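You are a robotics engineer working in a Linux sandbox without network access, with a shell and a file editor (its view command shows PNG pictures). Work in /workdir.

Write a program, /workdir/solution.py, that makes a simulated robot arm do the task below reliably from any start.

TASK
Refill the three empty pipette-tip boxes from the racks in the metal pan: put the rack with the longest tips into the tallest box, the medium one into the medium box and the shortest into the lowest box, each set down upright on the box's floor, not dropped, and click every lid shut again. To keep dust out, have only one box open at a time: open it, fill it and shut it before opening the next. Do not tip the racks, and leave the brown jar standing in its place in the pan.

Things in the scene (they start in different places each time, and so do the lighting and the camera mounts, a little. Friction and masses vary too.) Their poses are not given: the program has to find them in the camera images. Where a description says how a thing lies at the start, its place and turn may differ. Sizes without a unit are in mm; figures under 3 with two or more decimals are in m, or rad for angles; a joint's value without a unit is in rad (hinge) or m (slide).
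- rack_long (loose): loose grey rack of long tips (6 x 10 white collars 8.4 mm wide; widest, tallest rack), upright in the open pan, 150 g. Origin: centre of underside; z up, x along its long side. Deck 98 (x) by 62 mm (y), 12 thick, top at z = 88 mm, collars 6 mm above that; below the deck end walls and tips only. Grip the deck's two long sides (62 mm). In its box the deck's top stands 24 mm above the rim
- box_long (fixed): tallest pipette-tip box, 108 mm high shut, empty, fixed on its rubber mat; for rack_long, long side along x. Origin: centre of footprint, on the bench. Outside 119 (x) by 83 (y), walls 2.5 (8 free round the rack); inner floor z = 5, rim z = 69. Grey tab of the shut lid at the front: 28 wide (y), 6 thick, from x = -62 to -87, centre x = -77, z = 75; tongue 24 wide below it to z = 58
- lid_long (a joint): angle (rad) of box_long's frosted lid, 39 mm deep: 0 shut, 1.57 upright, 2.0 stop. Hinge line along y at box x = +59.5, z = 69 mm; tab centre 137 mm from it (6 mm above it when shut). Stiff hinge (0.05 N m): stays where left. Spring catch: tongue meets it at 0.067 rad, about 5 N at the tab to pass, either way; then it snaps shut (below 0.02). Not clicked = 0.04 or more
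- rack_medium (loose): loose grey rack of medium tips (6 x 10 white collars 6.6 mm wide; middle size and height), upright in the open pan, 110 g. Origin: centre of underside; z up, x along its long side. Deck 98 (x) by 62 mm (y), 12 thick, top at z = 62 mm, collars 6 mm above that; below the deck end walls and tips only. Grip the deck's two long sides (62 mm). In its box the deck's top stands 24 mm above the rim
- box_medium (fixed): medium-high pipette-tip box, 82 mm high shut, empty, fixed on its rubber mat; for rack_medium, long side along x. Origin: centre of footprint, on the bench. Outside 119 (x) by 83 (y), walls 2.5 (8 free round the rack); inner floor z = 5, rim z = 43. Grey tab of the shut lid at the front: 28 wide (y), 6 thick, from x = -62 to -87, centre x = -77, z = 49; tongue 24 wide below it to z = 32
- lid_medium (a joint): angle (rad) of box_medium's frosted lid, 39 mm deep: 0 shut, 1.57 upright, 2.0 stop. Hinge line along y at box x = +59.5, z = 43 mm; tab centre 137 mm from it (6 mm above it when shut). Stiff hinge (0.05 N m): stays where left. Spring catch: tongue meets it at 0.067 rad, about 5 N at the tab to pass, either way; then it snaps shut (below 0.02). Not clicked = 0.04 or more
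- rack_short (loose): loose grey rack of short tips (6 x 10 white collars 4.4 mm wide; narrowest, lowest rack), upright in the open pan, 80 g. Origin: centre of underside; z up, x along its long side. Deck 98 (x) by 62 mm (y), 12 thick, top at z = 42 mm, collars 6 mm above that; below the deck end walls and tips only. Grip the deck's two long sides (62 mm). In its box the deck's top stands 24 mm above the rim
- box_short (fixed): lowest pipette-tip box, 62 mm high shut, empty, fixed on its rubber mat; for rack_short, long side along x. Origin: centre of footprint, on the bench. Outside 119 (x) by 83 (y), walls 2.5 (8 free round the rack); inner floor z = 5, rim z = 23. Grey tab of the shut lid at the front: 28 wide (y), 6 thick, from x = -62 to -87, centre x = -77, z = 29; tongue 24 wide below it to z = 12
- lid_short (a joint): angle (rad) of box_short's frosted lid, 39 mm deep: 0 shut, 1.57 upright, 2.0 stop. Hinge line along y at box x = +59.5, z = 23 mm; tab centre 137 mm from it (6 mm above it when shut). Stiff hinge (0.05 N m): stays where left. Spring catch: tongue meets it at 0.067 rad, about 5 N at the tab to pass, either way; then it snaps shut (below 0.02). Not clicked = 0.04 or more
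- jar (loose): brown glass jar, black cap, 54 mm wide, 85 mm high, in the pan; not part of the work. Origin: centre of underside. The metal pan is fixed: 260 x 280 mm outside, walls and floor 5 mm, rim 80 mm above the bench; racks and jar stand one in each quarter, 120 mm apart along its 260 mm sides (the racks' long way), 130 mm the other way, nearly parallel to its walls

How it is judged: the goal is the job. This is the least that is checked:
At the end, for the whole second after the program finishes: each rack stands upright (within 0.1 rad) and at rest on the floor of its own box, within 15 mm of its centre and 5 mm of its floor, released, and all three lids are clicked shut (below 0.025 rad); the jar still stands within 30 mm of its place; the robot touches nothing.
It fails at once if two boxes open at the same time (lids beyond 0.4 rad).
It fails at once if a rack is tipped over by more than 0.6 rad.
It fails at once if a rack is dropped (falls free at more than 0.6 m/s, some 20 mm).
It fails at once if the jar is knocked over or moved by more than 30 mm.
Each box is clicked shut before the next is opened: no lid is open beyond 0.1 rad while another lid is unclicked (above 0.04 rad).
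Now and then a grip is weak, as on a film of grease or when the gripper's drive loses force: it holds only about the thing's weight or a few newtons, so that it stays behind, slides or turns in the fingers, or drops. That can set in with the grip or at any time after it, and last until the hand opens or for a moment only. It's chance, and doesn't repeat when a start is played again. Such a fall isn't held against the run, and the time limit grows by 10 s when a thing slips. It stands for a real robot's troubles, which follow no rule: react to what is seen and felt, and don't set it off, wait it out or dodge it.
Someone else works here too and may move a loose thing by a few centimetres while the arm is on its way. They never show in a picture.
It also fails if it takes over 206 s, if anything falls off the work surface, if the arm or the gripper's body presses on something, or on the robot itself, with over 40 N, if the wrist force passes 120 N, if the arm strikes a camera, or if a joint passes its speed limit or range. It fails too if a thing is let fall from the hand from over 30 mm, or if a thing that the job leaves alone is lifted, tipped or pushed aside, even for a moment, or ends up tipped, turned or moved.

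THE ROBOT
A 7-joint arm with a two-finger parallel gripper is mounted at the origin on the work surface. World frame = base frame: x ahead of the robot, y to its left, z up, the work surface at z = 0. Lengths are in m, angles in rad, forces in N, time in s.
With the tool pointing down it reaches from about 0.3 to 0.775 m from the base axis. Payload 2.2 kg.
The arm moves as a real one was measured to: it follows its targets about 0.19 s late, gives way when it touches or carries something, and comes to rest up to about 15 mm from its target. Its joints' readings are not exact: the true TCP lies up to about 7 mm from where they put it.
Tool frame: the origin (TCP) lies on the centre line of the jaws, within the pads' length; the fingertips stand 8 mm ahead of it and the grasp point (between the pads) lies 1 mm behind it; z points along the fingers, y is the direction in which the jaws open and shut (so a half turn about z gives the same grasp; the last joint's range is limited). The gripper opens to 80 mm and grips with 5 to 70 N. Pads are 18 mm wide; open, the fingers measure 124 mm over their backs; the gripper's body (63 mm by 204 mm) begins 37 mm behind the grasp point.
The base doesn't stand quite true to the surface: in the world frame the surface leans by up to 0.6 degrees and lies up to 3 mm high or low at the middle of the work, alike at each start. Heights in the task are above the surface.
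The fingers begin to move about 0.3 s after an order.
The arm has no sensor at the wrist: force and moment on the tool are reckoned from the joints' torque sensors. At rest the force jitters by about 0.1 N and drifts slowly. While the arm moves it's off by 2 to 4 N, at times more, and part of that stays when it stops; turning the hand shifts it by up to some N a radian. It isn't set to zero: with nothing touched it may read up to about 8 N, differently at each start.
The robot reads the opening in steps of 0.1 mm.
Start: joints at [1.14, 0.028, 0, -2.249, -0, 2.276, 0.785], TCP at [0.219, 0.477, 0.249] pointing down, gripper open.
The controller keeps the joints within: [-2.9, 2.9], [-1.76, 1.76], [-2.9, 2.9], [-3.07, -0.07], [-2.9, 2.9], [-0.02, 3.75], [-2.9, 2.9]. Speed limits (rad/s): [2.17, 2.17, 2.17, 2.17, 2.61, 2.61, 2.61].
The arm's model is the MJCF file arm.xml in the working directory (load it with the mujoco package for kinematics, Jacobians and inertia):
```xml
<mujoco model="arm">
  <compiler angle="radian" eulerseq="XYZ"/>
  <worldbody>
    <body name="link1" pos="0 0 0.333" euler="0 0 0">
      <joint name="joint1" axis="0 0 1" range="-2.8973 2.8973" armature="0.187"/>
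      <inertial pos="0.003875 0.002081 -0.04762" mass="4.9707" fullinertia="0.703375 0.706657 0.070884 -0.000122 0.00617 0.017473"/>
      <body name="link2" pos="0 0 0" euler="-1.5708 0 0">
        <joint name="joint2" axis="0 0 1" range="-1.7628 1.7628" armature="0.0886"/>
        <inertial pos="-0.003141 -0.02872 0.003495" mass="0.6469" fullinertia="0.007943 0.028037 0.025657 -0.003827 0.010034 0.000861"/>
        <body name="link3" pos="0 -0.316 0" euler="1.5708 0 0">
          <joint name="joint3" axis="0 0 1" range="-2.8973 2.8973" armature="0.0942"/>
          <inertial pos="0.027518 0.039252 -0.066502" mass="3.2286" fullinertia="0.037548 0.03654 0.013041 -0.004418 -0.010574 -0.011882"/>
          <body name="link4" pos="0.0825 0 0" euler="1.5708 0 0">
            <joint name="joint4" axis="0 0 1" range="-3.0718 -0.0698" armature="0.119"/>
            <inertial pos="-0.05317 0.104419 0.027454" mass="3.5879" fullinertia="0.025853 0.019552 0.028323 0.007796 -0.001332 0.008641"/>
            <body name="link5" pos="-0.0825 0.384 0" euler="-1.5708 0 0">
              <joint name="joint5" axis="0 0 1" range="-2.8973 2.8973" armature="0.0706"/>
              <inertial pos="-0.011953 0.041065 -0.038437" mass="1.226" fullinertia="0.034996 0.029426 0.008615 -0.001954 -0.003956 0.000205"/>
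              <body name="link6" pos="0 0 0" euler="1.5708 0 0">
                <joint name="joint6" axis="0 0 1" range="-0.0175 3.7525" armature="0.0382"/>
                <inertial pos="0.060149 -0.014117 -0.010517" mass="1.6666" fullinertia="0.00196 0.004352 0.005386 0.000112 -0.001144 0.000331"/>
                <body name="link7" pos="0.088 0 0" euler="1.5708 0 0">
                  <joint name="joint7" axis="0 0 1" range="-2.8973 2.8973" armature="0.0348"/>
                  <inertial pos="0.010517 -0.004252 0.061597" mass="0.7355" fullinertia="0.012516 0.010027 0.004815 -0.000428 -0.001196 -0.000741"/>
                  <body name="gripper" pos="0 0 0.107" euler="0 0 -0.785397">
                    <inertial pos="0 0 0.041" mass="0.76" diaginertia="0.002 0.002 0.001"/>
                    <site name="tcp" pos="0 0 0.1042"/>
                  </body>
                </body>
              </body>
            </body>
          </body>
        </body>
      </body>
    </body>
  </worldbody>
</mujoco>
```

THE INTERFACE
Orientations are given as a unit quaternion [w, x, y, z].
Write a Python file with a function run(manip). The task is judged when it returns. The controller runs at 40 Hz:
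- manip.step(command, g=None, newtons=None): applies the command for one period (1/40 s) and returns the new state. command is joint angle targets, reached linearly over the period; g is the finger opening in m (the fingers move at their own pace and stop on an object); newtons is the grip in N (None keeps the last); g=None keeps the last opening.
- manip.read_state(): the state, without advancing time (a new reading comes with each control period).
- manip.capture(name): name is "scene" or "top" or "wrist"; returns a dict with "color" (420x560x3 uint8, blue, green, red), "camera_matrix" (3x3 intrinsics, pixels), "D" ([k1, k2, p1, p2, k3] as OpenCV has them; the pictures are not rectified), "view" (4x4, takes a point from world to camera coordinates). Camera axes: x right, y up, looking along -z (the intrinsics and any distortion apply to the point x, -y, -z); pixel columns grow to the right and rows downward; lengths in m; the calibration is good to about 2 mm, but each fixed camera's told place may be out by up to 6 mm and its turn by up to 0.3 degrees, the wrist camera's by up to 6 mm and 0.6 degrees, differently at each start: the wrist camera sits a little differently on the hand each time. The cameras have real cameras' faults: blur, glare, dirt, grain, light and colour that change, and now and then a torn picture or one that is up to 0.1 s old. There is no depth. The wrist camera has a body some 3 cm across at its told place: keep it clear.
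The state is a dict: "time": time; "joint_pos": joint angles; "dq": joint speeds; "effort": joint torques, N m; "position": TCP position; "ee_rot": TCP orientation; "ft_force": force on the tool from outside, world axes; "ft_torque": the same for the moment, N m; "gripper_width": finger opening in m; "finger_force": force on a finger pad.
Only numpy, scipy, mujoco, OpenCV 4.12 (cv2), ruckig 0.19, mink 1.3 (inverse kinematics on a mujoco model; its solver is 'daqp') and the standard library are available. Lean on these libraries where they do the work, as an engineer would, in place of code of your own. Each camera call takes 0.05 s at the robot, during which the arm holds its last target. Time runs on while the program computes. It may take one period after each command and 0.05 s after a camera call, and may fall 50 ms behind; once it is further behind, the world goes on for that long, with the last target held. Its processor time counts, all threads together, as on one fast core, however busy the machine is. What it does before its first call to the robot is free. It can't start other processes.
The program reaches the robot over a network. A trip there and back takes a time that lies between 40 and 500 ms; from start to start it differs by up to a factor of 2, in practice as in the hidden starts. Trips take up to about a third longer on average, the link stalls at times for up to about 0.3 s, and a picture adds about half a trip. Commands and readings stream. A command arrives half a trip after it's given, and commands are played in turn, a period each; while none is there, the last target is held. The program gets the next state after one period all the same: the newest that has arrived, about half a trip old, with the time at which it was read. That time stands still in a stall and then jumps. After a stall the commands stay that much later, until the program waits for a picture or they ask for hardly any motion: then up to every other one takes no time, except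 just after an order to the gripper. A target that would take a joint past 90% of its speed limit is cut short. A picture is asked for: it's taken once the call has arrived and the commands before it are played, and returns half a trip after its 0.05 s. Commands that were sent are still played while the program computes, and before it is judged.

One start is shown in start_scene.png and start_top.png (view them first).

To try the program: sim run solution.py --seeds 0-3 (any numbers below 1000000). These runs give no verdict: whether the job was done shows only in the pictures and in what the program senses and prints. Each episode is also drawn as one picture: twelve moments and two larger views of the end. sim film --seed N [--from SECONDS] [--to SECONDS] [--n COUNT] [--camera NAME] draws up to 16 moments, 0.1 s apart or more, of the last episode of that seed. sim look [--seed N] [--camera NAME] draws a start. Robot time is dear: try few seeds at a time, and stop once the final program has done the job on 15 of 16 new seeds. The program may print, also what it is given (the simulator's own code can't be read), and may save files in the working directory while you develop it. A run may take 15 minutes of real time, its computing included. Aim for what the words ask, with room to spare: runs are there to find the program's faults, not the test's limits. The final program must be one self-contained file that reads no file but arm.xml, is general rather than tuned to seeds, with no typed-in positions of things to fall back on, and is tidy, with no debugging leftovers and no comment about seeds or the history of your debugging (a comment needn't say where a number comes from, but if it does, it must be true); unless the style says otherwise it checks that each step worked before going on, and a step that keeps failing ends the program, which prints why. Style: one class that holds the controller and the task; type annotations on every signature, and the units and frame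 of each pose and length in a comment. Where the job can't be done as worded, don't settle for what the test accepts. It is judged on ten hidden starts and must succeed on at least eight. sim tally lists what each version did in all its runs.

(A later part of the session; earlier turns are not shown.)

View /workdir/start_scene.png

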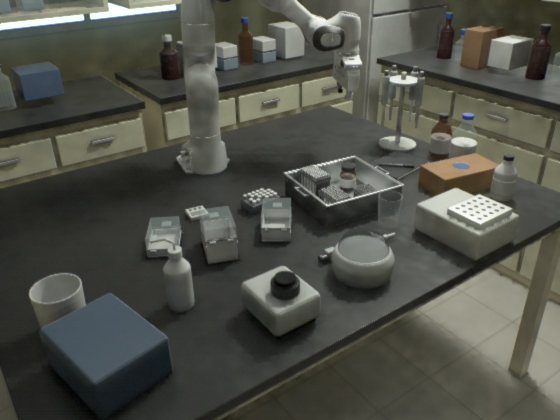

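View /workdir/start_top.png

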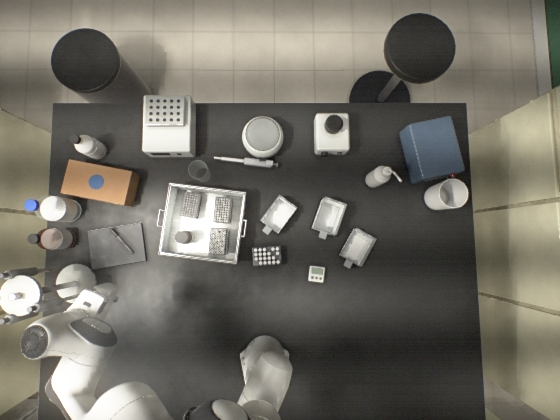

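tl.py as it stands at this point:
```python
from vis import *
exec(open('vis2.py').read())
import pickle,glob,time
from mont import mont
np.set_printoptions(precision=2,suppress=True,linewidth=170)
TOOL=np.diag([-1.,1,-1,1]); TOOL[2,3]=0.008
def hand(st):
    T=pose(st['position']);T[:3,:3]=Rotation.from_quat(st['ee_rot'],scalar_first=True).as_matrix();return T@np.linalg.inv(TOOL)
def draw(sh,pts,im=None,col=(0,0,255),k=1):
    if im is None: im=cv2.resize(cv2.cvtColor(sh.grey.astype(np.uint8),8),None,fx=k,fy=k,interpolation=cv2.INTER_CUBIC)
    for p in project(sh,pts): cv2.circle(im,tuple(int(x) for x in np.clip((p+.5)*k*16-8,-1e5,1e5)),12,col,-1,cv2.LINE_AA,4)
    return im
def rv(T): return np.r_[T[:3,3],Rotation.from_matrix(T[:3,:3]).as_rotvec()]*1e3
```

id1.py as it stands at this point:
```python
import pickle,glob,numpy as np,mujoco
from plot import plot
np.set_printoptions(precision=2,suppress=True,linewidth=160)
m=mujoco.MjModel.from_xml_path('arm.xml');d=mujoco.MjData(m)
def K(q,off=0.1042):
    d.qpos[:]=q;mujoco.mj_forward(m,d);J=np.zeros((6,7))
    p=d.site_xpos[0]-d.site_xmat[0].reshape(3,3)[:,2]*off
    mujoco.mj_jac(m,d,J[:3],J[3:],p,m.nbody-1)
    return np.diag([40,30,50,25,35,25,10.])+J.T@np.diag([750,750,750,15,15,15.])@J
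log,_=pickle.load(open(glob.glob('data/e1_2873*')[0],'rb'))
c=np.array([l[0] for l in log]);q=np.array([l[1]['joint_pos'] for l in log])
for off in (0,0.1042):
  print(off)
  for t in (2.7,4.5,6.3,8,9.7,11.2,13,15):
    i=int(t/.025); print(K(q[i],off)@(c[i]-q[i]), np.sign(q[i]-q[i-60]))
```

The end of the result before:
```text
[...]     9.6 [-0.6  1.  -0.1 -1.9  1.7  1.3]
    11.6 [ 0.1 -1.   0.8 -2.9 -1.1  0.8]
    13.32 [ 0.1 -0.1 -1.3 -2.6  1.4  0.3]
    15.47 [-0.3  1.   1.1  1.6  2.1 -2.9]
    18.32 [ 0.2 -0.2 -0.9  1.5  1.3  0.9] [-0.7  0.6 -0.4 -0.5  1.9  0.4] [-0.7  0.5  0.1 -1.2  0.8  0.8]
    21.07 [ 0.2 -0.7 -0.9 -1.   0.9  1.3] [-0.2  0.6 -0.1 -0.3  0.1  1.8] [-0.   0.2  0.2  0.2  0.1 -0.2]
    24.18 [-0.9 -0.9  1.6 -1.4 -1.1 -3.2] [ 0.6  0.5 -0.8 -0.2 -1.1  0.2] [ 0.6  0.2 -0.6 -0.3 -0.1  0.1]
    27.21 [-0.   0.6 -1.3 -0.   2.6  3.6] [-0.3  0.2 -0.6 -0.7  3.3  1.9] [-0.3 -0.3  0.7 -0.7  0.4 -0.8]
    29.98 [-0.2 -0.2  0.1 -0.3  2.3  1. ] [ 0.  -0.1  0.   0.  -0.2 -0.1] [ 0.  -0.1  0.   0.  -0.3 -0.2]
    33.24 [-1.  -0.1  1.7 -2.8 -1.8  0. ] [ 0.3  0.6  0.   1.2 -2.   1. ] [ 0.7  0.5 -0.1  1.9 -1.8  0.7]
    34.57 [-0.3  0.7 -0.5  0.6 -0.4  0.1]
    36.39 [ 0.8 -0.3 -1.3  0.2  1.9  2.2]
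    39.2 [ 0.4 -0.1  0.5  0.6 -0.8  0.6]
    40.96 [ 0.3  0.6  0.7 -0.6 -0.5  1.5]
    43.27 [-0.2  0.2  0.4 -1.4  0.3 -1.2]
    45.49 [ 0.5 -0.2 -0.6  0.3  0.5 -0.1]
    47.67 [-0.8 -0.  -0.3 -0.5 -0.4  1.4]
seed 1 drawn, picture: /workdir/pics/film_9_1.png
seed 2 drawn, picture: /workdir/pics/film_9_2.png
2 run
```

```bash
cd /workdir; cat > ba0.py <<'E'
from tl import *
p=pickle.load(open(glob.glob('data/e3_*')[0],'rb'))[1][2]
C=np.linalg.inv(hand(p['st']))@np.linalg.inv(p['view'])
out=[]
for f in sorted(glob.glob('data/e[234]*pkl')):
    P=pickle.load(open(f,'rb'))[1]; W=[x for x in P if x['name']=='wrist' and x['st']['gripper_width']>.079]
    F,q=fit_fingers([make_shot(x)._replace(camera=C) for x in W[:8]]);print(f,rv(F),q)
    fix=np.linalg.inv(C)@np.linalg.inv(F)@C
    top=make_shot(P[0]);_,pan=survey_pan(top);obs=[]
    for x in W[1:]:
        sh=make_shot(x);sh=sh._replace(camera=sh.camera@fix)
        for ki,k in enumerate(KINDS):
            s,T=search_rack(sh,pan@pose((0,0,.016+k.deck)),k,.11,.2)
            V,n,l=fit_rack(sh,T,k,np.array([5,5,10,100,100,50])*1e-3)
            V,n,l=fit_rack(sh,V,k,np.array([5,5,10,100,100,50])*1e-3)
            if n>=58 and abs(V[2,3]-k.deck-.016)<.009: obs.append((ki,x['st']['joint_pos'],x.get('drag',np.zeros(7)),project(sh,apply(V,COLLARS))[[0,5,54,59,26,33]],V))
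    med={k:np.median([o[4][:3,3] for o in obs if o[0]==k],0) for k in range(3)}
    n=len(obs);obs=[o for o in obs if np.linalg.norm(o[4][:3,3]-med[o[0]])<.025];print(n,len(obs),[sum(o[0]==k for o in obs) for k in range(3)])
    out.append((f,F,obs))
pickle.dump((C,p['camera_matrix'],p['D'],out),open('data/ba.pk','wb'))
E
cat > ba1.py <<'E'
from tl import *
import mujoco
C,K,D,out=pickle.load(open('data/ba.pk','rb'))
m=mujoco.MjModel.from_xml_path('arm.xml');d=mujoco.MjData(m)
def fk(q):
    d.qpos[:]=q;mujoco.mj_kinematics(m,d);T=pose(d.site_xpos[0]);T[:3,:3]=d.site_xmat[0].reshape(3,3);return T@np.linalg.inv(TOOL)
def grav(q): d.qpos[:]=q;mujoco.mj_forward(m,d);return d.qfrc_bias.copy()
G=[[grav(o[1]) for o in obs] for _,_,obs in out]
PTS=COLLARS[[0,5,54,59,26,33]];S=len(out)
def run(name,off=0,flex=0,back=0,intr=0,per=0,fing=.3e-3):
    sg=np.r_[np.ones(7)*off,np.ones(7)*flex,np.ones(7)*back,np.ones(5)*intr,.01,.01,.005,np.ones(3)*2e-3,np.tile(np.r_[[fing]*3,[.006]*3,np.ones(7)*per,np.tile([.02,.02,.05],3)],S)]
    act=sg>0
    def res(u):
        x=np.zeros(len(sg));x[act]=u*sg[act];r=[]
        K2=K.copy();K2[0,0]*=1+x[21];K2[1,1]*=1+x[21]+x[22]*.2;K2[:2,2]+=x[23:25]*378;D2=D+np.r_[x[25],0,0,0,0]
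        for s,(f,F,obs) in enumerate(out):
            y=x[32+22*s:54+22*s];cam=nudge(y[:6]+np.r_[x[29:32],0,0,0])@np.linalg.inv(F)@C;R=[]
            for k in range(3):
                V=[o[4] for o in obs if o[0]==k] or [np.eye(4)];V=V[0];z=y[13+3*k:16+3*k]
                R.append(apply(pose((.5,.2,x[28]))@nudge(np.r_[0,0,0,x[26:28],0])@pose((V[0,3]-.5+z[0],V[1,3]-.2+z[1],.011+KINDS[k].deck),yaw_of(V)+z[2]),PTS))
            for o,g in zip(obs,G[s]):
                q=o[1]+x[:7]-x[7:14]*g-x[14:21]*o[2]+y[6:13]
                r.append((project(Shot(None,K2,D2,fk(q)@cam),R[o[0]])-o[3]).ravel())
        return np.concatenate(r)
    s=least_squares(lambda u:np.r_[np.arcsinh(res(u)/.7),u],np.zeros(act.sum()),method='lm');x=np.zeros(len(sg));x[act]=s.x*sg[act];r=res(s.x)
    print(f'== {name} rms {r.std():.2f} med {np.median(np.abs(r)):.2f}\n off',x[:7]*1e3,'\n flex',x[7:14]*1e3,'\n back',x[14:21]*1e3,'\n intr',x[21:26]*1e3,'plane',x[26:29]*1e3,'fingbias',x[29:32]*1e3)
    for i in range(S): print('   ',x[32+22*i:45+22*i]*1e3)
run('none');run('off',off=.02);run('off+intr',off=.02,intr=.02);run('off+flex',off=.02,flex=.001);run('all',.02,.001,.003,.02,.003)
E
OMP_NUM_THREADS=1 python ba0.py; time OMP_NUM_THREADS=1 python ba1.py
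```

```text
data/e2_6566.pkl [-4.41 -0.19 -3.55  3.3   1.11 -4.39] 0.7094594594594594
10 10 [3, 3, 4]
data/e3_14485.pkl [ 2.38  0.59  1.65 -3.9  -0.81  5.11] 0.7331081081081081
7 7 [2, 2, 3]
data/e4_15976.pkl [ 1.58 -5.76  0.71 -0.87  0.4   3.49] 0.7567567567567568
60 60 [20, 20, 20]
data/e4_15977.pkl [ 4.05 -0.9  -0.57  5.1  -0.01 -5.07] 0.8125
58 58 [20, 18, 20]
== none rms 1.52 med 0.63
 off [0. 0. 0. 0. 0. 0. 0.] 
 flex [0. 0. 0. 0. 0. 0. 0.] 
 back [0. 0. 0. 0. 0. 0. 0.] 
 intr [0. 0. 0. 0. 0.] plane [ -7.95 -11.36   0.98] fingbias [ 4.12  3.83 -1.31]
    [-0.15  0.    0.15 -2.51 20.69  8.61  0.    0.    0.    0.    0.    0.    0.  ]
    [ 0.   -0.    0.13  9.54 18.3  11.31  0.    0.    0.    0.    0.    0.    0.  ]
    [-0.01 -0.23 -0.44 -8.67 19.91  6.1   0.    0.    0.    0.    0.    0.    0.  ]
    [  0.25   0.31   0.14 -13.28  18.71   5.78   0.     0.     0.     0.     0.     0.     0.  ]
== off rms 0.14 med 0.09
 off [ -7.27   1.17  -0.14  -1.79  14.07 -10.98 -19.25] 
 flex [0. 0. 0. 0. 0. 0. 0.] 
 back [0. 0. 0. 0. 0. 0. 0.] 
 intr [0. 0. 0. 0. 0.] plane [ 2.45 -6.18 -0.01] fingbias [ 0.51  0.4  -0.81]
    [-0.02  0.03  0.09  1.04  3.54  1.79  0.    0.    0.    0.    0.    0.    0.  ]
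    [0.   0.   0.03 5.85 1.86 3.65 0.   0.   0.   0.   0.   0.   0.  ]
    [-0.07 -0.13 -0.09  2.36  2.69 -4.12  0.    0.    0.    0.    0.    0.    0.  ]
    [ 0.1   0.11 -0.04 -0.36  0.14  0.42  0.    0.    0.    0.    0.    0.    0.  ]
== off+intr rms 0.14 med 0.09
 off [ -7.26   1.18  -0.17  -1.77  14.1  -11.02 -19.34] 
 flex [0. 0. 0. 0. 0. 0. 0.] 
 back [0. 0. 0. 0. 0. 0. 0.] 
 intr [ 0.85 -0.14  0.17 -1.34  0.57] plane [ 2.47 -5.87  0.  ] fingbias [ 0.29  0.43 -0.69]
    [-0.05  0.04  0.11  1.1   4.59  1.69  0.    0.    0.    0.    0.    0.    0.  ]
    [0.   0.   0.01 5.94 2.93 3.66 0.   0.   0.   0.   0.   0.   0.  ]
    [-0.05 -0.13 -0.11  2.5   3.92 -3.99  0.    0.    0.    0.    0.    0.    0.  ]
    [ 0.1   0.1  -0.04 -0.16  1.38  0.39  0.    0.    0.    0.    0.    0.    0.  ]
== off+flex rms 0.12 med 0.07
 off [ -7.25  -0.78  -0.6   -4.65  14.11 -11.46 -20.35] 
 flex [ 0.    0.08  0.08 -0.03 -0.19 -0.07  0.02] 
 back [0. 0. 0. 0. 0. 0. 0.] 
 intr [0. 0. 0. 0. 0.] plane [ 1.23 -3.79 -0.27] fingbias [0.43 0.39 0.08]
    [ 0.01  0.02 -0.01  1.84  2.27  1.06  0.    0.    0.    0.    0.    0.    0.  ]
    [0.   0.   0.09 5.45 1.87 3.25 0.   0.   0.   0.   0.   0.   0.  ]
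    [-0.1  -0.13 -0.02  2.24  2.63 -3.    0.    0.    0.    0.    0.    0.    0.  ]
    [ 0.1   0.11 -0.05 -0.37  0.28  0.52  0.    0.    0.    0.    0.    0.    0.  ]
== all rms 0.10 med 0.06
 off [ -6.88  -0.37  -1.14  -3.68  14.36 -12.5  -20.57] 
 flex [ 0.    0.07  0.07  0.01 -0.5  -0.24  0.03] 
 back [-0.01 -0.05  0.11  0.04 -0.01 -0.04  0.17] 
 intr [ 1.58  0.6  -0.74 -1.45 -0.28] plane [ 1.45 -3.06 -0.23] fingbias [0.08 0.16 0.46]
    [-0.02  0.02  0.01  1.35  2.06  0.77 -0.1  -0.39  0.09 -0.38  0.25 -0.7  -0.19]
    [ 0.    0.    0.02  4.57  1.55  2.73 -0.06  0.25 -0.01  0.29  0.61 -0.32 -0.68]
    [-0.02 -0.12 -0.05  2.19  4.07 -2.16  0.05 -0.02  0.12  0.07 -0.35  0.59  0.54]
    [ 0.04  0.1   0.03 -0.28  1.1   0.51 -0.04  0.15 -0.23 -0.08 -0.19  0.15 -0.13]

real	1m38.639s
user	1m38.474s
sys	0m0.132s
```

```bash
cd /workdir; cat >> tl.py <<'E'
import mujoco
_m=mujoco.MjModel.from_xml_path('arm.xml');_d=mujoco.MjData(_m)
OFF=np.array([-7.3,1.2,-.1,-1.8,14.1,-11,-19.3])*1e-3
def fk(q):
    _d.qpos[:]=q;mujoco.mj_kinematics(_m,_d);T=pose(_d.site_xpos[0]);T[:3,:3]=_d.site_xmat[0].reshape(3,3);return T@np.linalg.inv(TOOL)
def load(pat):
    P=pickle.load(open(glob.glob(pat)[0],'rb'))[1]; W=[x for x in P if x['name']=='wrist' and x['st']['gripper_width']>.079]
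    C=np.linalg.inv(hand(W[0]['st']))@np.linalg.inv(W[0]['view'])
    F,q=fit_fingers([make_shot(x)._replace(camera=C) for x in W[:5]])
    return make_shot(P[0]),[make_shot(x)._replace(camera=fk(x['st']['joint_pos']+OFF)@np.linalg.inv(F)@C) for x in W]
E
cat > t_p.py <<'E'
from tl import *
def tri(*o):
    s=least_squares(lambda p:np.concatenate([project(sh,p[None])[0]-u for sh,u in o]),[.5,0,.05]);return s.x,s.fun
top,S=load('data/e3*');_,pan=survey_pan(top)
def rect(hx,hy,z,st): return chain(np.c_[np.array([(1,1),(-1,1),(-1,-1),(1,-1)])*(hx,hy),[z]*4],st)
ims=[]
for pat,ids in (('data/e3*',[1]),('data/e2*',[1,2]),('data/e4_15976*',[8,9,10,19]),('data/e4_15977*',[8,9,10,19])):
    top,S=load(pat);_,pan0=survey_pan(top);print(rv(pan0))
    for i in ids:
        sh=S[i];o=[]
        for g in (-.002,0,.002,.004):
            E=rect(.13+g,.14+g,.08,.006)
            s,T=search(sh,edge_field(sh,1.5),lambda _:E,[pan0@pose((0,0,0),a) for a in span(.04,.01)],grid(span(.02,.002),span(.02,.002),[0]))
            T,q=fit_edges([sh],E,T,np.array([5,5,3,0,0,30])*1e-3);o.append(np.r_[rv(T)[[0,1,2,5]],q])
            if g==.002: pan=T;im=draw(sh,apply(T,E[:,0]))
        print(*o)
        r=[]
        for rad in (.019,.020,.021,.022,.023,.024):
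            a=np.linspace(0,-2*np.pi,40,endpoint=False);E=chain(np.c_[rad*np.cos(a),rad*np.sin(a),a*0+.09],1)
            s,J=search(sh,edge_field(sh,1.2),lambda _:E,[pan],grid(span(.1,.001),span(.1,.001),[0])[::2]);r.append((s,J,E))
        s,J,E=max(r,key=lambda x:x[0]);print('  jar',np.array([x[0] for x in r]),rv(np.linalg.inv(pan)@J)[:2]);ims.append(draw(sh,apply(J,E[:,0]),im,(0,255,0)))
    if 'e3' in pat:
        for a,b in (((413,47),(460,240)),((400,162),(440,370))):
            p,f=tri((S[7],a),(S[8],b));print('handle',apply(np.linalg.inv(pan),p)*1e3,f)
mont(ims,4)
top,S=load('data/e1_2871*');print('tube',tri((S[3],(282,178)),(S[4],(277,133))))
for pat in ('data/e1_2871*','data/e1_2872*','data/e1_2873*','data/e3*'):
    top,S=load(pat);_,pan=survey_pan(top)
    for b in [x[1][1] for x in survey_boxes(top,pan)[:3]]:
        for sh in S:
            u=project(sh,apply(b,grid((-.08,.06),(-.04,.04),[.06])))
            if (u>10).all() and (u<(550,380)).all():
                r=[fit_box(sh,b,k,.02) for k in KINDS];k=np.argmax([q for _,q in r])
                print('box',rv(b)[[0,1,5]],k,rv(r[k][0])[[0,1,2,5]],np.array([q for _,q in r]),np.array([T[2,3]*1e3 for T,_ in r]))
E
OMP_NUM_THREADS=1 python t_p.py
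```

View /workdir/m.png

```text
[ 548.  204.    0.    0.    0. -260.]
[ 541.73  193.17    1.81 -280.77    0.57] [ 545.    198.2    -0.38 -273.82    0.78] [ 547.82  199.82    1.08 -274.17    0.77] [ 549.35  199.26   -1.93 -272.19    0.76]
  jar [0.27 0.31 0.33 0.42 0.71 0.68] [-60.56 -61.7 ]
handle [ -32.52 -157.56   67.64] [-0.36  0.2   0.27 -0.15]
handle [  29.5  -159.86   71.51] [ 0.83 -0.33 -0.63  0.28]
[548. 260.   0.   0.   0. -15.]
[557.16 256.72   3.46 -23.59   0.81] [559.58 257.78  -0.91 -24.08   0.83] [554.6  255.13   0.35 -22.85   0.65] [556.84 260.47  -1.99 -21.74   0.74]
  jar [0.31 0.33 0.33 0.32 0.37 0.37] [-62.7   73.59]
[546.18 257.4    3.55 -24.88   0.74] [548.7  257.96  -1.06 -24.97   0.73] [554.95 255.05   0.62 -24.24   0.76] [556.71 257.66   1.76 -24.57   0.73]
  jar [0.32 0.31 0.32 0.31 0.33 0.36] [-75.48  60.19]
[534. 284.   0.   0.   0.  40.]
[532.45 275.92   2.63  13.11   0.74] [534.36 278.53   3.51  12.5    0.81] [536.34 278.77  -0.07  12.47   0.8 ] [542.85 276.84   0.13  14.     0.52]
  jar [0.26 0.27 0.3  0.33 0.4  0.46] [ 59.15 -68.74]
[545.02 275.97   2.56  12.24   0.84] [546.93 272.86   2.76   3.92   0.46] [540.99 279.06   1.37  12.42   0.86] [542.94 276.69   1.03  12.26   0.72]
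  jar [0.27 0.29 0.34 0.38 0.44 0.47] [ 53.15 -68.67]
[537.48 276.63   1.86  17.1    0.71] [535.01 274.11   2.28  12.71   0.69] [540.82 274.05  -0.23  15.13   0.73] [538.27 276.29   0.44  12.21   0.69]
  jar [0.3  0.25 0.26 0.3  0.41 0.47] [ 55.03 -64.84]
[550.66 265.33  -5.58  13.93   0.7 ] [534.97 274.07   5.03  13.06   0.94] [541.49 278.06   0.67  15.24   0.91] [538.73 275.59   2.18  14.41   0.92]
  jar [0.29 0.29 0.31 0.35 0.44 0.46] [ 53.97 -67.83]
[488. 244.   0.   0.   0. -95.]
[488.45 246.44   0.41 -91.9    0.81] [487.22 249.49   0.76 -86.29   0.66] [483.09 242.58   0.99 -88.09   0.83] [482.09 246.62   0.31 -85.62   0.65]
  jar [0.3  0.28 0.31 0.39 0.61 0.5 ] [-62.99 -59.77]
[489.07 246.09   0.38 -92.6    0.67] [485.42 243.23   2.13 -88.58   0.67] [482.82 242.22   1.56 -86.86   0.85] [481.32 245.33   1.88 -89.87   0.87]
  jar [0.32 0.34 0.35 0.43 0.59 0.55] [-63.06 -59.7 ]
[481.18 245.36   3.19 -89.19   0.85] [484.62 243.01   1.48 -90.58   0.65] [479.18 244.46  -0.69 -89.1    0.74] [481.68 246.56   0.01 -88.61   0.77]
  jar [0.28 0.27 0.29 0.35 0.5  0.49] [-57.68 -62.38]
[487.64 246.01   1.13 -90.85   0.73] [482.15 249.57   1.45 -87.5    0.62] [483.56 242.56   0.6  -89.15   0.85] [481.6  246.02   1.16 -92.47   0.96]
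  jar [0.31 0.33 0.37 0.53 0.67 0.64] [-62.92 -59.84]
tube (array([ 0.41, -0.04,  0.05]), array([ 0.42, -0.  , -0.62,  0.01]))
box [ 522.   -210.   -443.45] 1 [ 515.29 -214.66    4.52 -463.1 ] [0.42 0.74 0.53] [  3.81   4.52 -14.08]
box [ 522.   -210.   -443.45] 1 [ 513.4  -216.28    5.38 -455.25] [0.79 0.81 0.51] [-19.57   5.38   1.97]
box [ 414.   -441.   -525.38] 0 [ 406.16 -440.07    4.21 -553.5 ] [0.73 0.51 0.42] [ 4.21 12.01 11.88]
box [ 555.    -78.   -440.66] 2 [ 552.84  -84.24    3.87 -432.09] [0.27 0.78 0.81] [ -8.13 -15.08   3.87]
box [ 555.    -78.   -440.66] 2 [ 553.4   -85.65    2.33 -425.45] [0.41 0.61 0.85] [ -1.85 -15.31   2.33]
box [ 402.   -316.   -424.74] 2 [ 392.2  -323.05    1.02 -394.89] [0.39 0.39 0.91] [-0.22 -0.04  1.02]
box [ 402.   -316.   -424.74] 2 [ 391.7  -324.07    0.67 -384.85] [0.3  0.34 0.84] [-1.83  0.02  0.67]
box [ 402.   -316.   -424.74] 2 [ 391.24 -324.35    2.12 -386.21] [0.38 0.75 0.83] [ -0.72 -17.27   2.12]
box [ 563.    -50.   -391.49] 0 [ 553.38  -54.65    2.1  -361.51] [0.83 0.51 0.46] [ 2.1   1.95 -3.48]
box [ 590.     30.   -350.04] 1 [ 595.81   16.4     2.84 -341.42] [0.52 0.75 0.45] [3.26 2.84 7.53]
box [ 477.   -198.   -398.52] 2 [ 481.99 -212.41    2.35 -417.3 ] [0.47 0.44 0.84] [5.29 2.05 2.35]
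box [ 477.   -198.   -398.52] 2 [ 481.59 -213.34    1.61 -411.39] [0.33 0.75 0.8 ] [-15.78 -17.53   1.61]
box [ 478.   -417.   -414.48] 2 [ 475.43 -419.96   13.47 -432.14] [0.58 0.43 0.61] [ 1.44 12.57 13.47]
box [ 478.   -417.   -414.48] 0 [ 478.14 -426.72    2.07 -430.59] [0.86 0.63 0.66] [ 2.07 -8.79 14.64]
box [ 555.    -78.   -440.66] 2 [ 553.99  -83.49    2.72 -436.69] [0.33 0.71 0.82] [ -8.24 -17.11   2.72]
```

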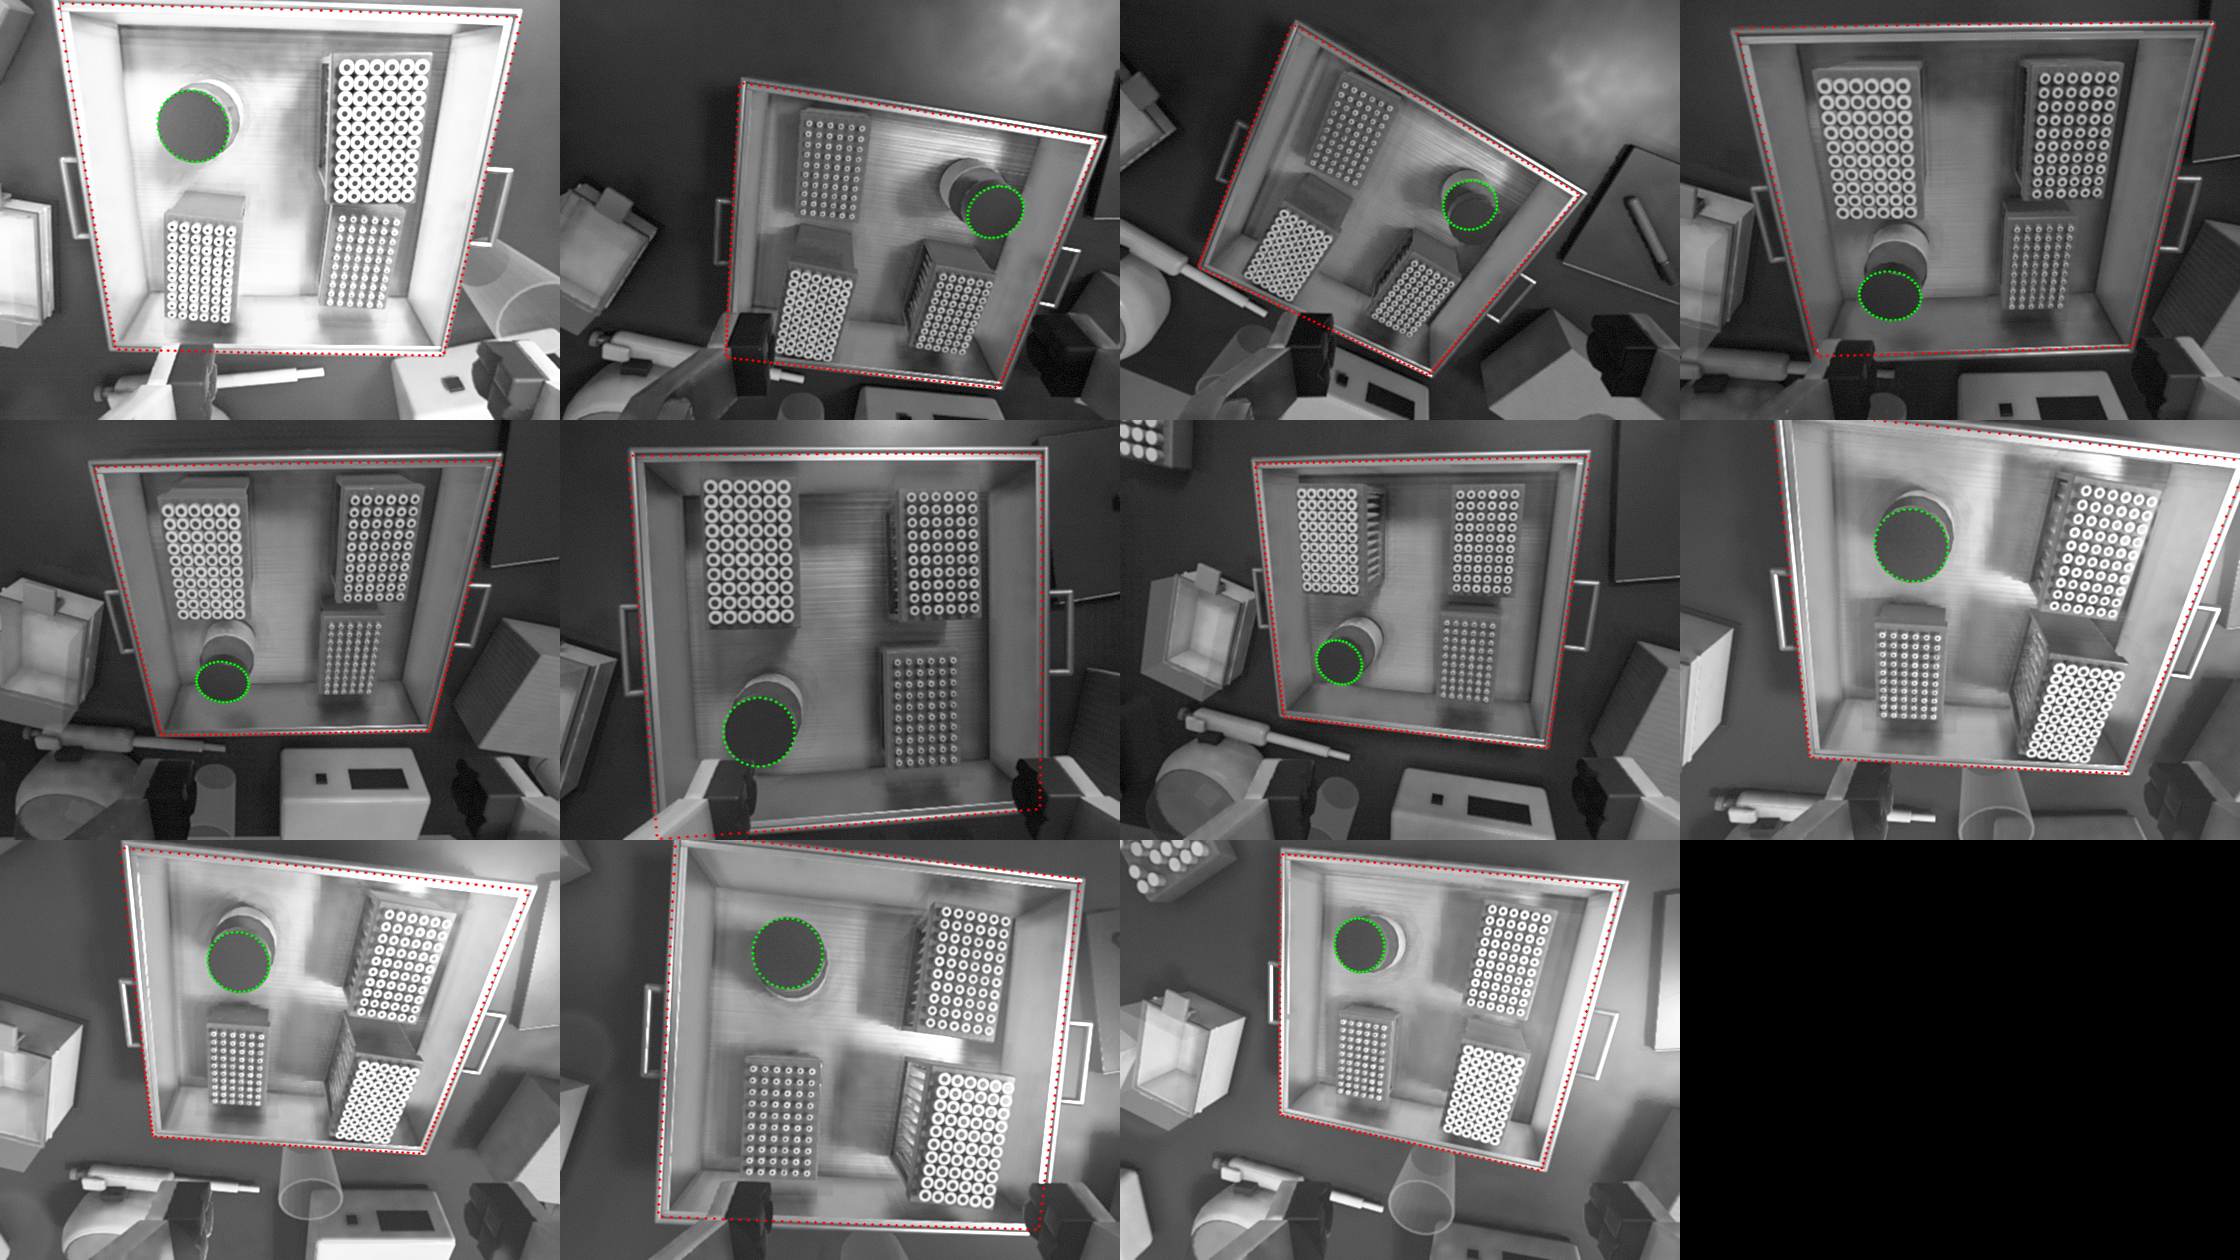

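```bash
cd /workdir; cat > t_p2.py <<'E'
from tl import *
def rect(hx,hy,z,st): return chain(np.c_[np.array([(1,1),(-1,1),(-1,-1),(1,-1)])*(hx,hy),[z]*4],st)
def tri(*o):
    s=least_squares(lambda p:np.concatenate([project(sh,p[None])[0]-u for sh,u in o]),[.5,0,.05]);return s.x*1e3,s.fun
top,S=load('data/e1_2871*');print('tube',tri((S[3],(282,178)),(S[4],(277,133))))
ims=[]
for pat,ids in (('data/e3*',[1]),('data/e2*',[1,2]),('data/e4_15976*',[8,9,10,19]),('data/e4_15977*',[8,9,10,19])):
    top,S=load(pat);_,pan0=survey_pan(top);print(rv(pan0))
    for i in ids:
        sh=S[i];o=[]
        for g in (.004,.005,.006,.007):
            E=rect(.13+g,.14+g,.08,.006)
            s,T=search(sh,edge_field(sh,1.5),lambda _:E,[pan0@pose((0,0,0),a) for a in span(.04,.01)],grid(span(.02,.002),span(.02,.002),[0]))
            T,q=fit_edges([sh],E,T,np.array([5,5,3,0,0,30])*1e-3);o.append(np.r_[rv(T)[[0,1,2,5]],q])
            if g==.005: pan=T;im=draw(sh,apply(T,E[:,0]))
        print(*o)
        a=np.linspace(0,-2*np.pi,32,endpoint=False);ring=np.c_[np.cos(a),np.sin(a),a*0]
        t=time.process_time()
        spots=apply(pan,grid(span(.105,.0015),span(.115,.0015),[.09]))
        lg=np.log(cv2.GaussianBlur(sh.grey,(0,0),1)+20)
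        edge=match(sh,edge_field(sh,1.2),chain(ring*.0233,1),spots)
        best=spots[np.argsort(-edge)[:400]];edge=np.sort(edge)[::-1][:400]
        ins=sample(lg,project(sh,best[:,None]+np.r_[ring*.021,ring[::2]*.012]))
        sc=edge-2*ins.std(1)-.3*(ins.mean(1)-ins.mean(1).min());J=pose(best[sc.argmax()])
        print('  jar',sc.max(),edge[sc.argmax()],rv(J)[:2],time.process_time()-t);ims.append(draw(sh,apply(J,ring*.0233),im,(0,255,0)))
mont(ims,4)
E
OMP_NUM_THREADS=1 python t_p2.py
```

View /workdir/m.png

```text
tube (array([413.91, -40.43,  46.78]), array([ 0.42, -0.  , -0.62,  0.01]))
[ 548.  204.    0.    0.    0. -260.]
[ 549.35  199.26   -1.93 -272.19    0.76] [ 545.85  197.81    0.27 -272.47    0.66] [ 546.48  197.63   -1.63 -273.36    0.67] [ 547.14  197.49   -3.49 -273.91    0.67]
  jar 0.32220757 0.45553315 [473.36 155.76] 0.27858999800000017
[548. 260.   0.   0.   0. -15.]
[556.84 260.47  -1.99 -21.74   0.74] [553.5  258.21  -0.01 -22.71   0.85] [554.67 258.73  -2.13 -22.65   0.86] [555.83 259.24  -4.29 -22.77   0.86]
  jar 0.119661614 0.33012456 [493.62 330.09] 0.2526147630000004
[556.71 257.66   1.76 -24.57   0.73] [553.63 257.99   0.37 -23.03   0.93] [554.88 258.28  -1.96 -23.06   0.93] [556.13 258.54  -4.26 -22.87   0.93]
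  jar 0.16045111 0.25179943 [493.77 329.89] 0.2825835950000002
[534. 284.   0.   0.   0.  40.]
[542.85 276.84   0.13  14.     0.52] [539.45 276.67   0.41  13.29   0.69] [540.44 276.83  -1.34  13.35   0.71] [541.44 276.91  -3.13  13.26   0.71]
  jar 0.16708273 0.24838594 [597.32 211.44] 0.1101063179999997
[542.94 276.69   1.03  12.26   0.72] [539.45 276.25   0.72  13.58   0.83] [540.69 276.4   -1.34  13.51   0.84] [541.93 276.56  -3.39  13.5    0.84]
  jar 0.19035661 0.27211463 [597.34 211.03] 0.10724520900000023
[538.27 276.29   0.44  12.21   0.69] [538.48 276.52  -1.52  12.17   0.66] [538.7  276.75  -3.44  12.3    0.65] [538.92 276.94  -5.39  12.15   0.64]
  jar 0.3330588 0.3717698 [597.78 211.23] 0.16206799999999966
[538.73 275.59   2.18  14.41   0.92] [539.46 275.15  -0.23  14.41   0.92] [540.18 274.7   -2.66  14.43   0.93] [540.9  274.28  -5.06  14.38   0.93]
  jar 0.30247697 0.3403142 [597.4  209.98] 0.11374888599999977
[488. 244.   0.   0.   0. -95.]
[482.09 246.62   0.31 -85.62   0.65] [482.48 245.51  -0.27 -90.24   0.75] [483.36 245.72  -2.04 -90.65   0.74] [484.83 247.35  -4.96 -86.68   0.68]
  jar 0.31638426 0.4203032 [415.55 188.31] 0.22180457500000017
[481.32 245.33   1.88 -89.87   0.87] [482.49 245.53  -0.17 -89.98   0.87] [483.66 245.77  -2.25 -90.28   0.87] [484.84 245.97  -4.3  -90.37   0.87]
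  jar 0.3677022 0.41850847 [415.58 188.31] 0.11585552800000087
[481.68 246.56   0.01 -88.61   0.77] [481.82 246.86  -1.94 -88.88   0.77] [481.98 247.16  -3.87 -88.89   0.78] [485.01 249.23   0.13 -88.77   0.38]
  jar 0.44183436 0.48777652 [416.33 187.94] 0.11528241399999928
[481.6  246.02   1.16 -92.47   0.96] [482.24 245.66  -1.3  -92.38   0.96] [482.89 245.3   -3.78 -92.27   0.96] [483.55 244.97  -6.27 -92.27   0.96]
  jar 0.5281637 0.5897051 [416.69 188.46] 0.42196542099999945
```

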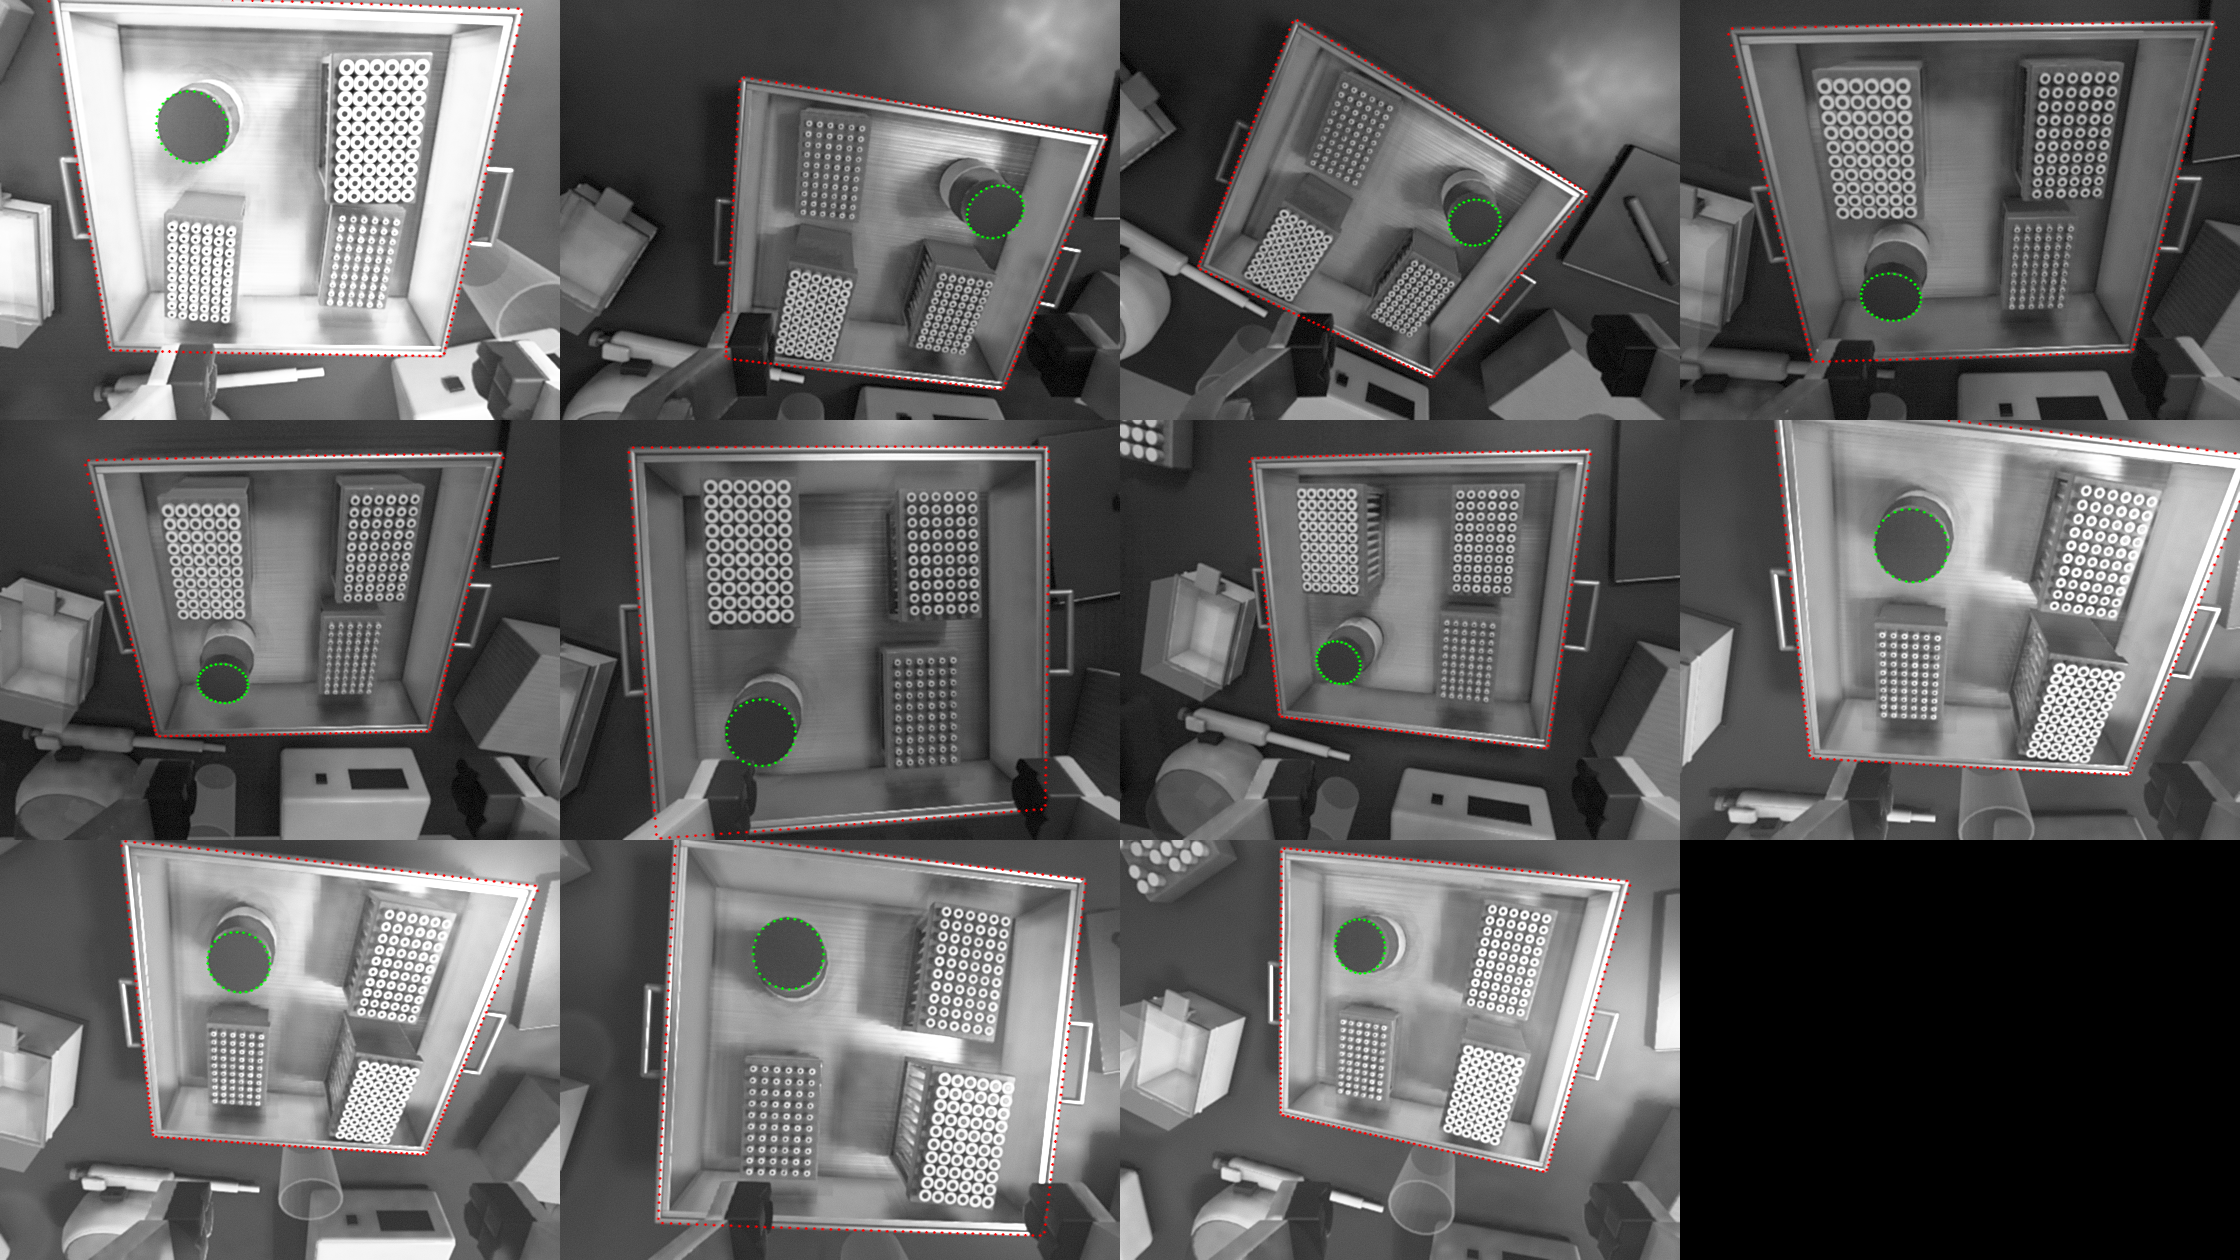

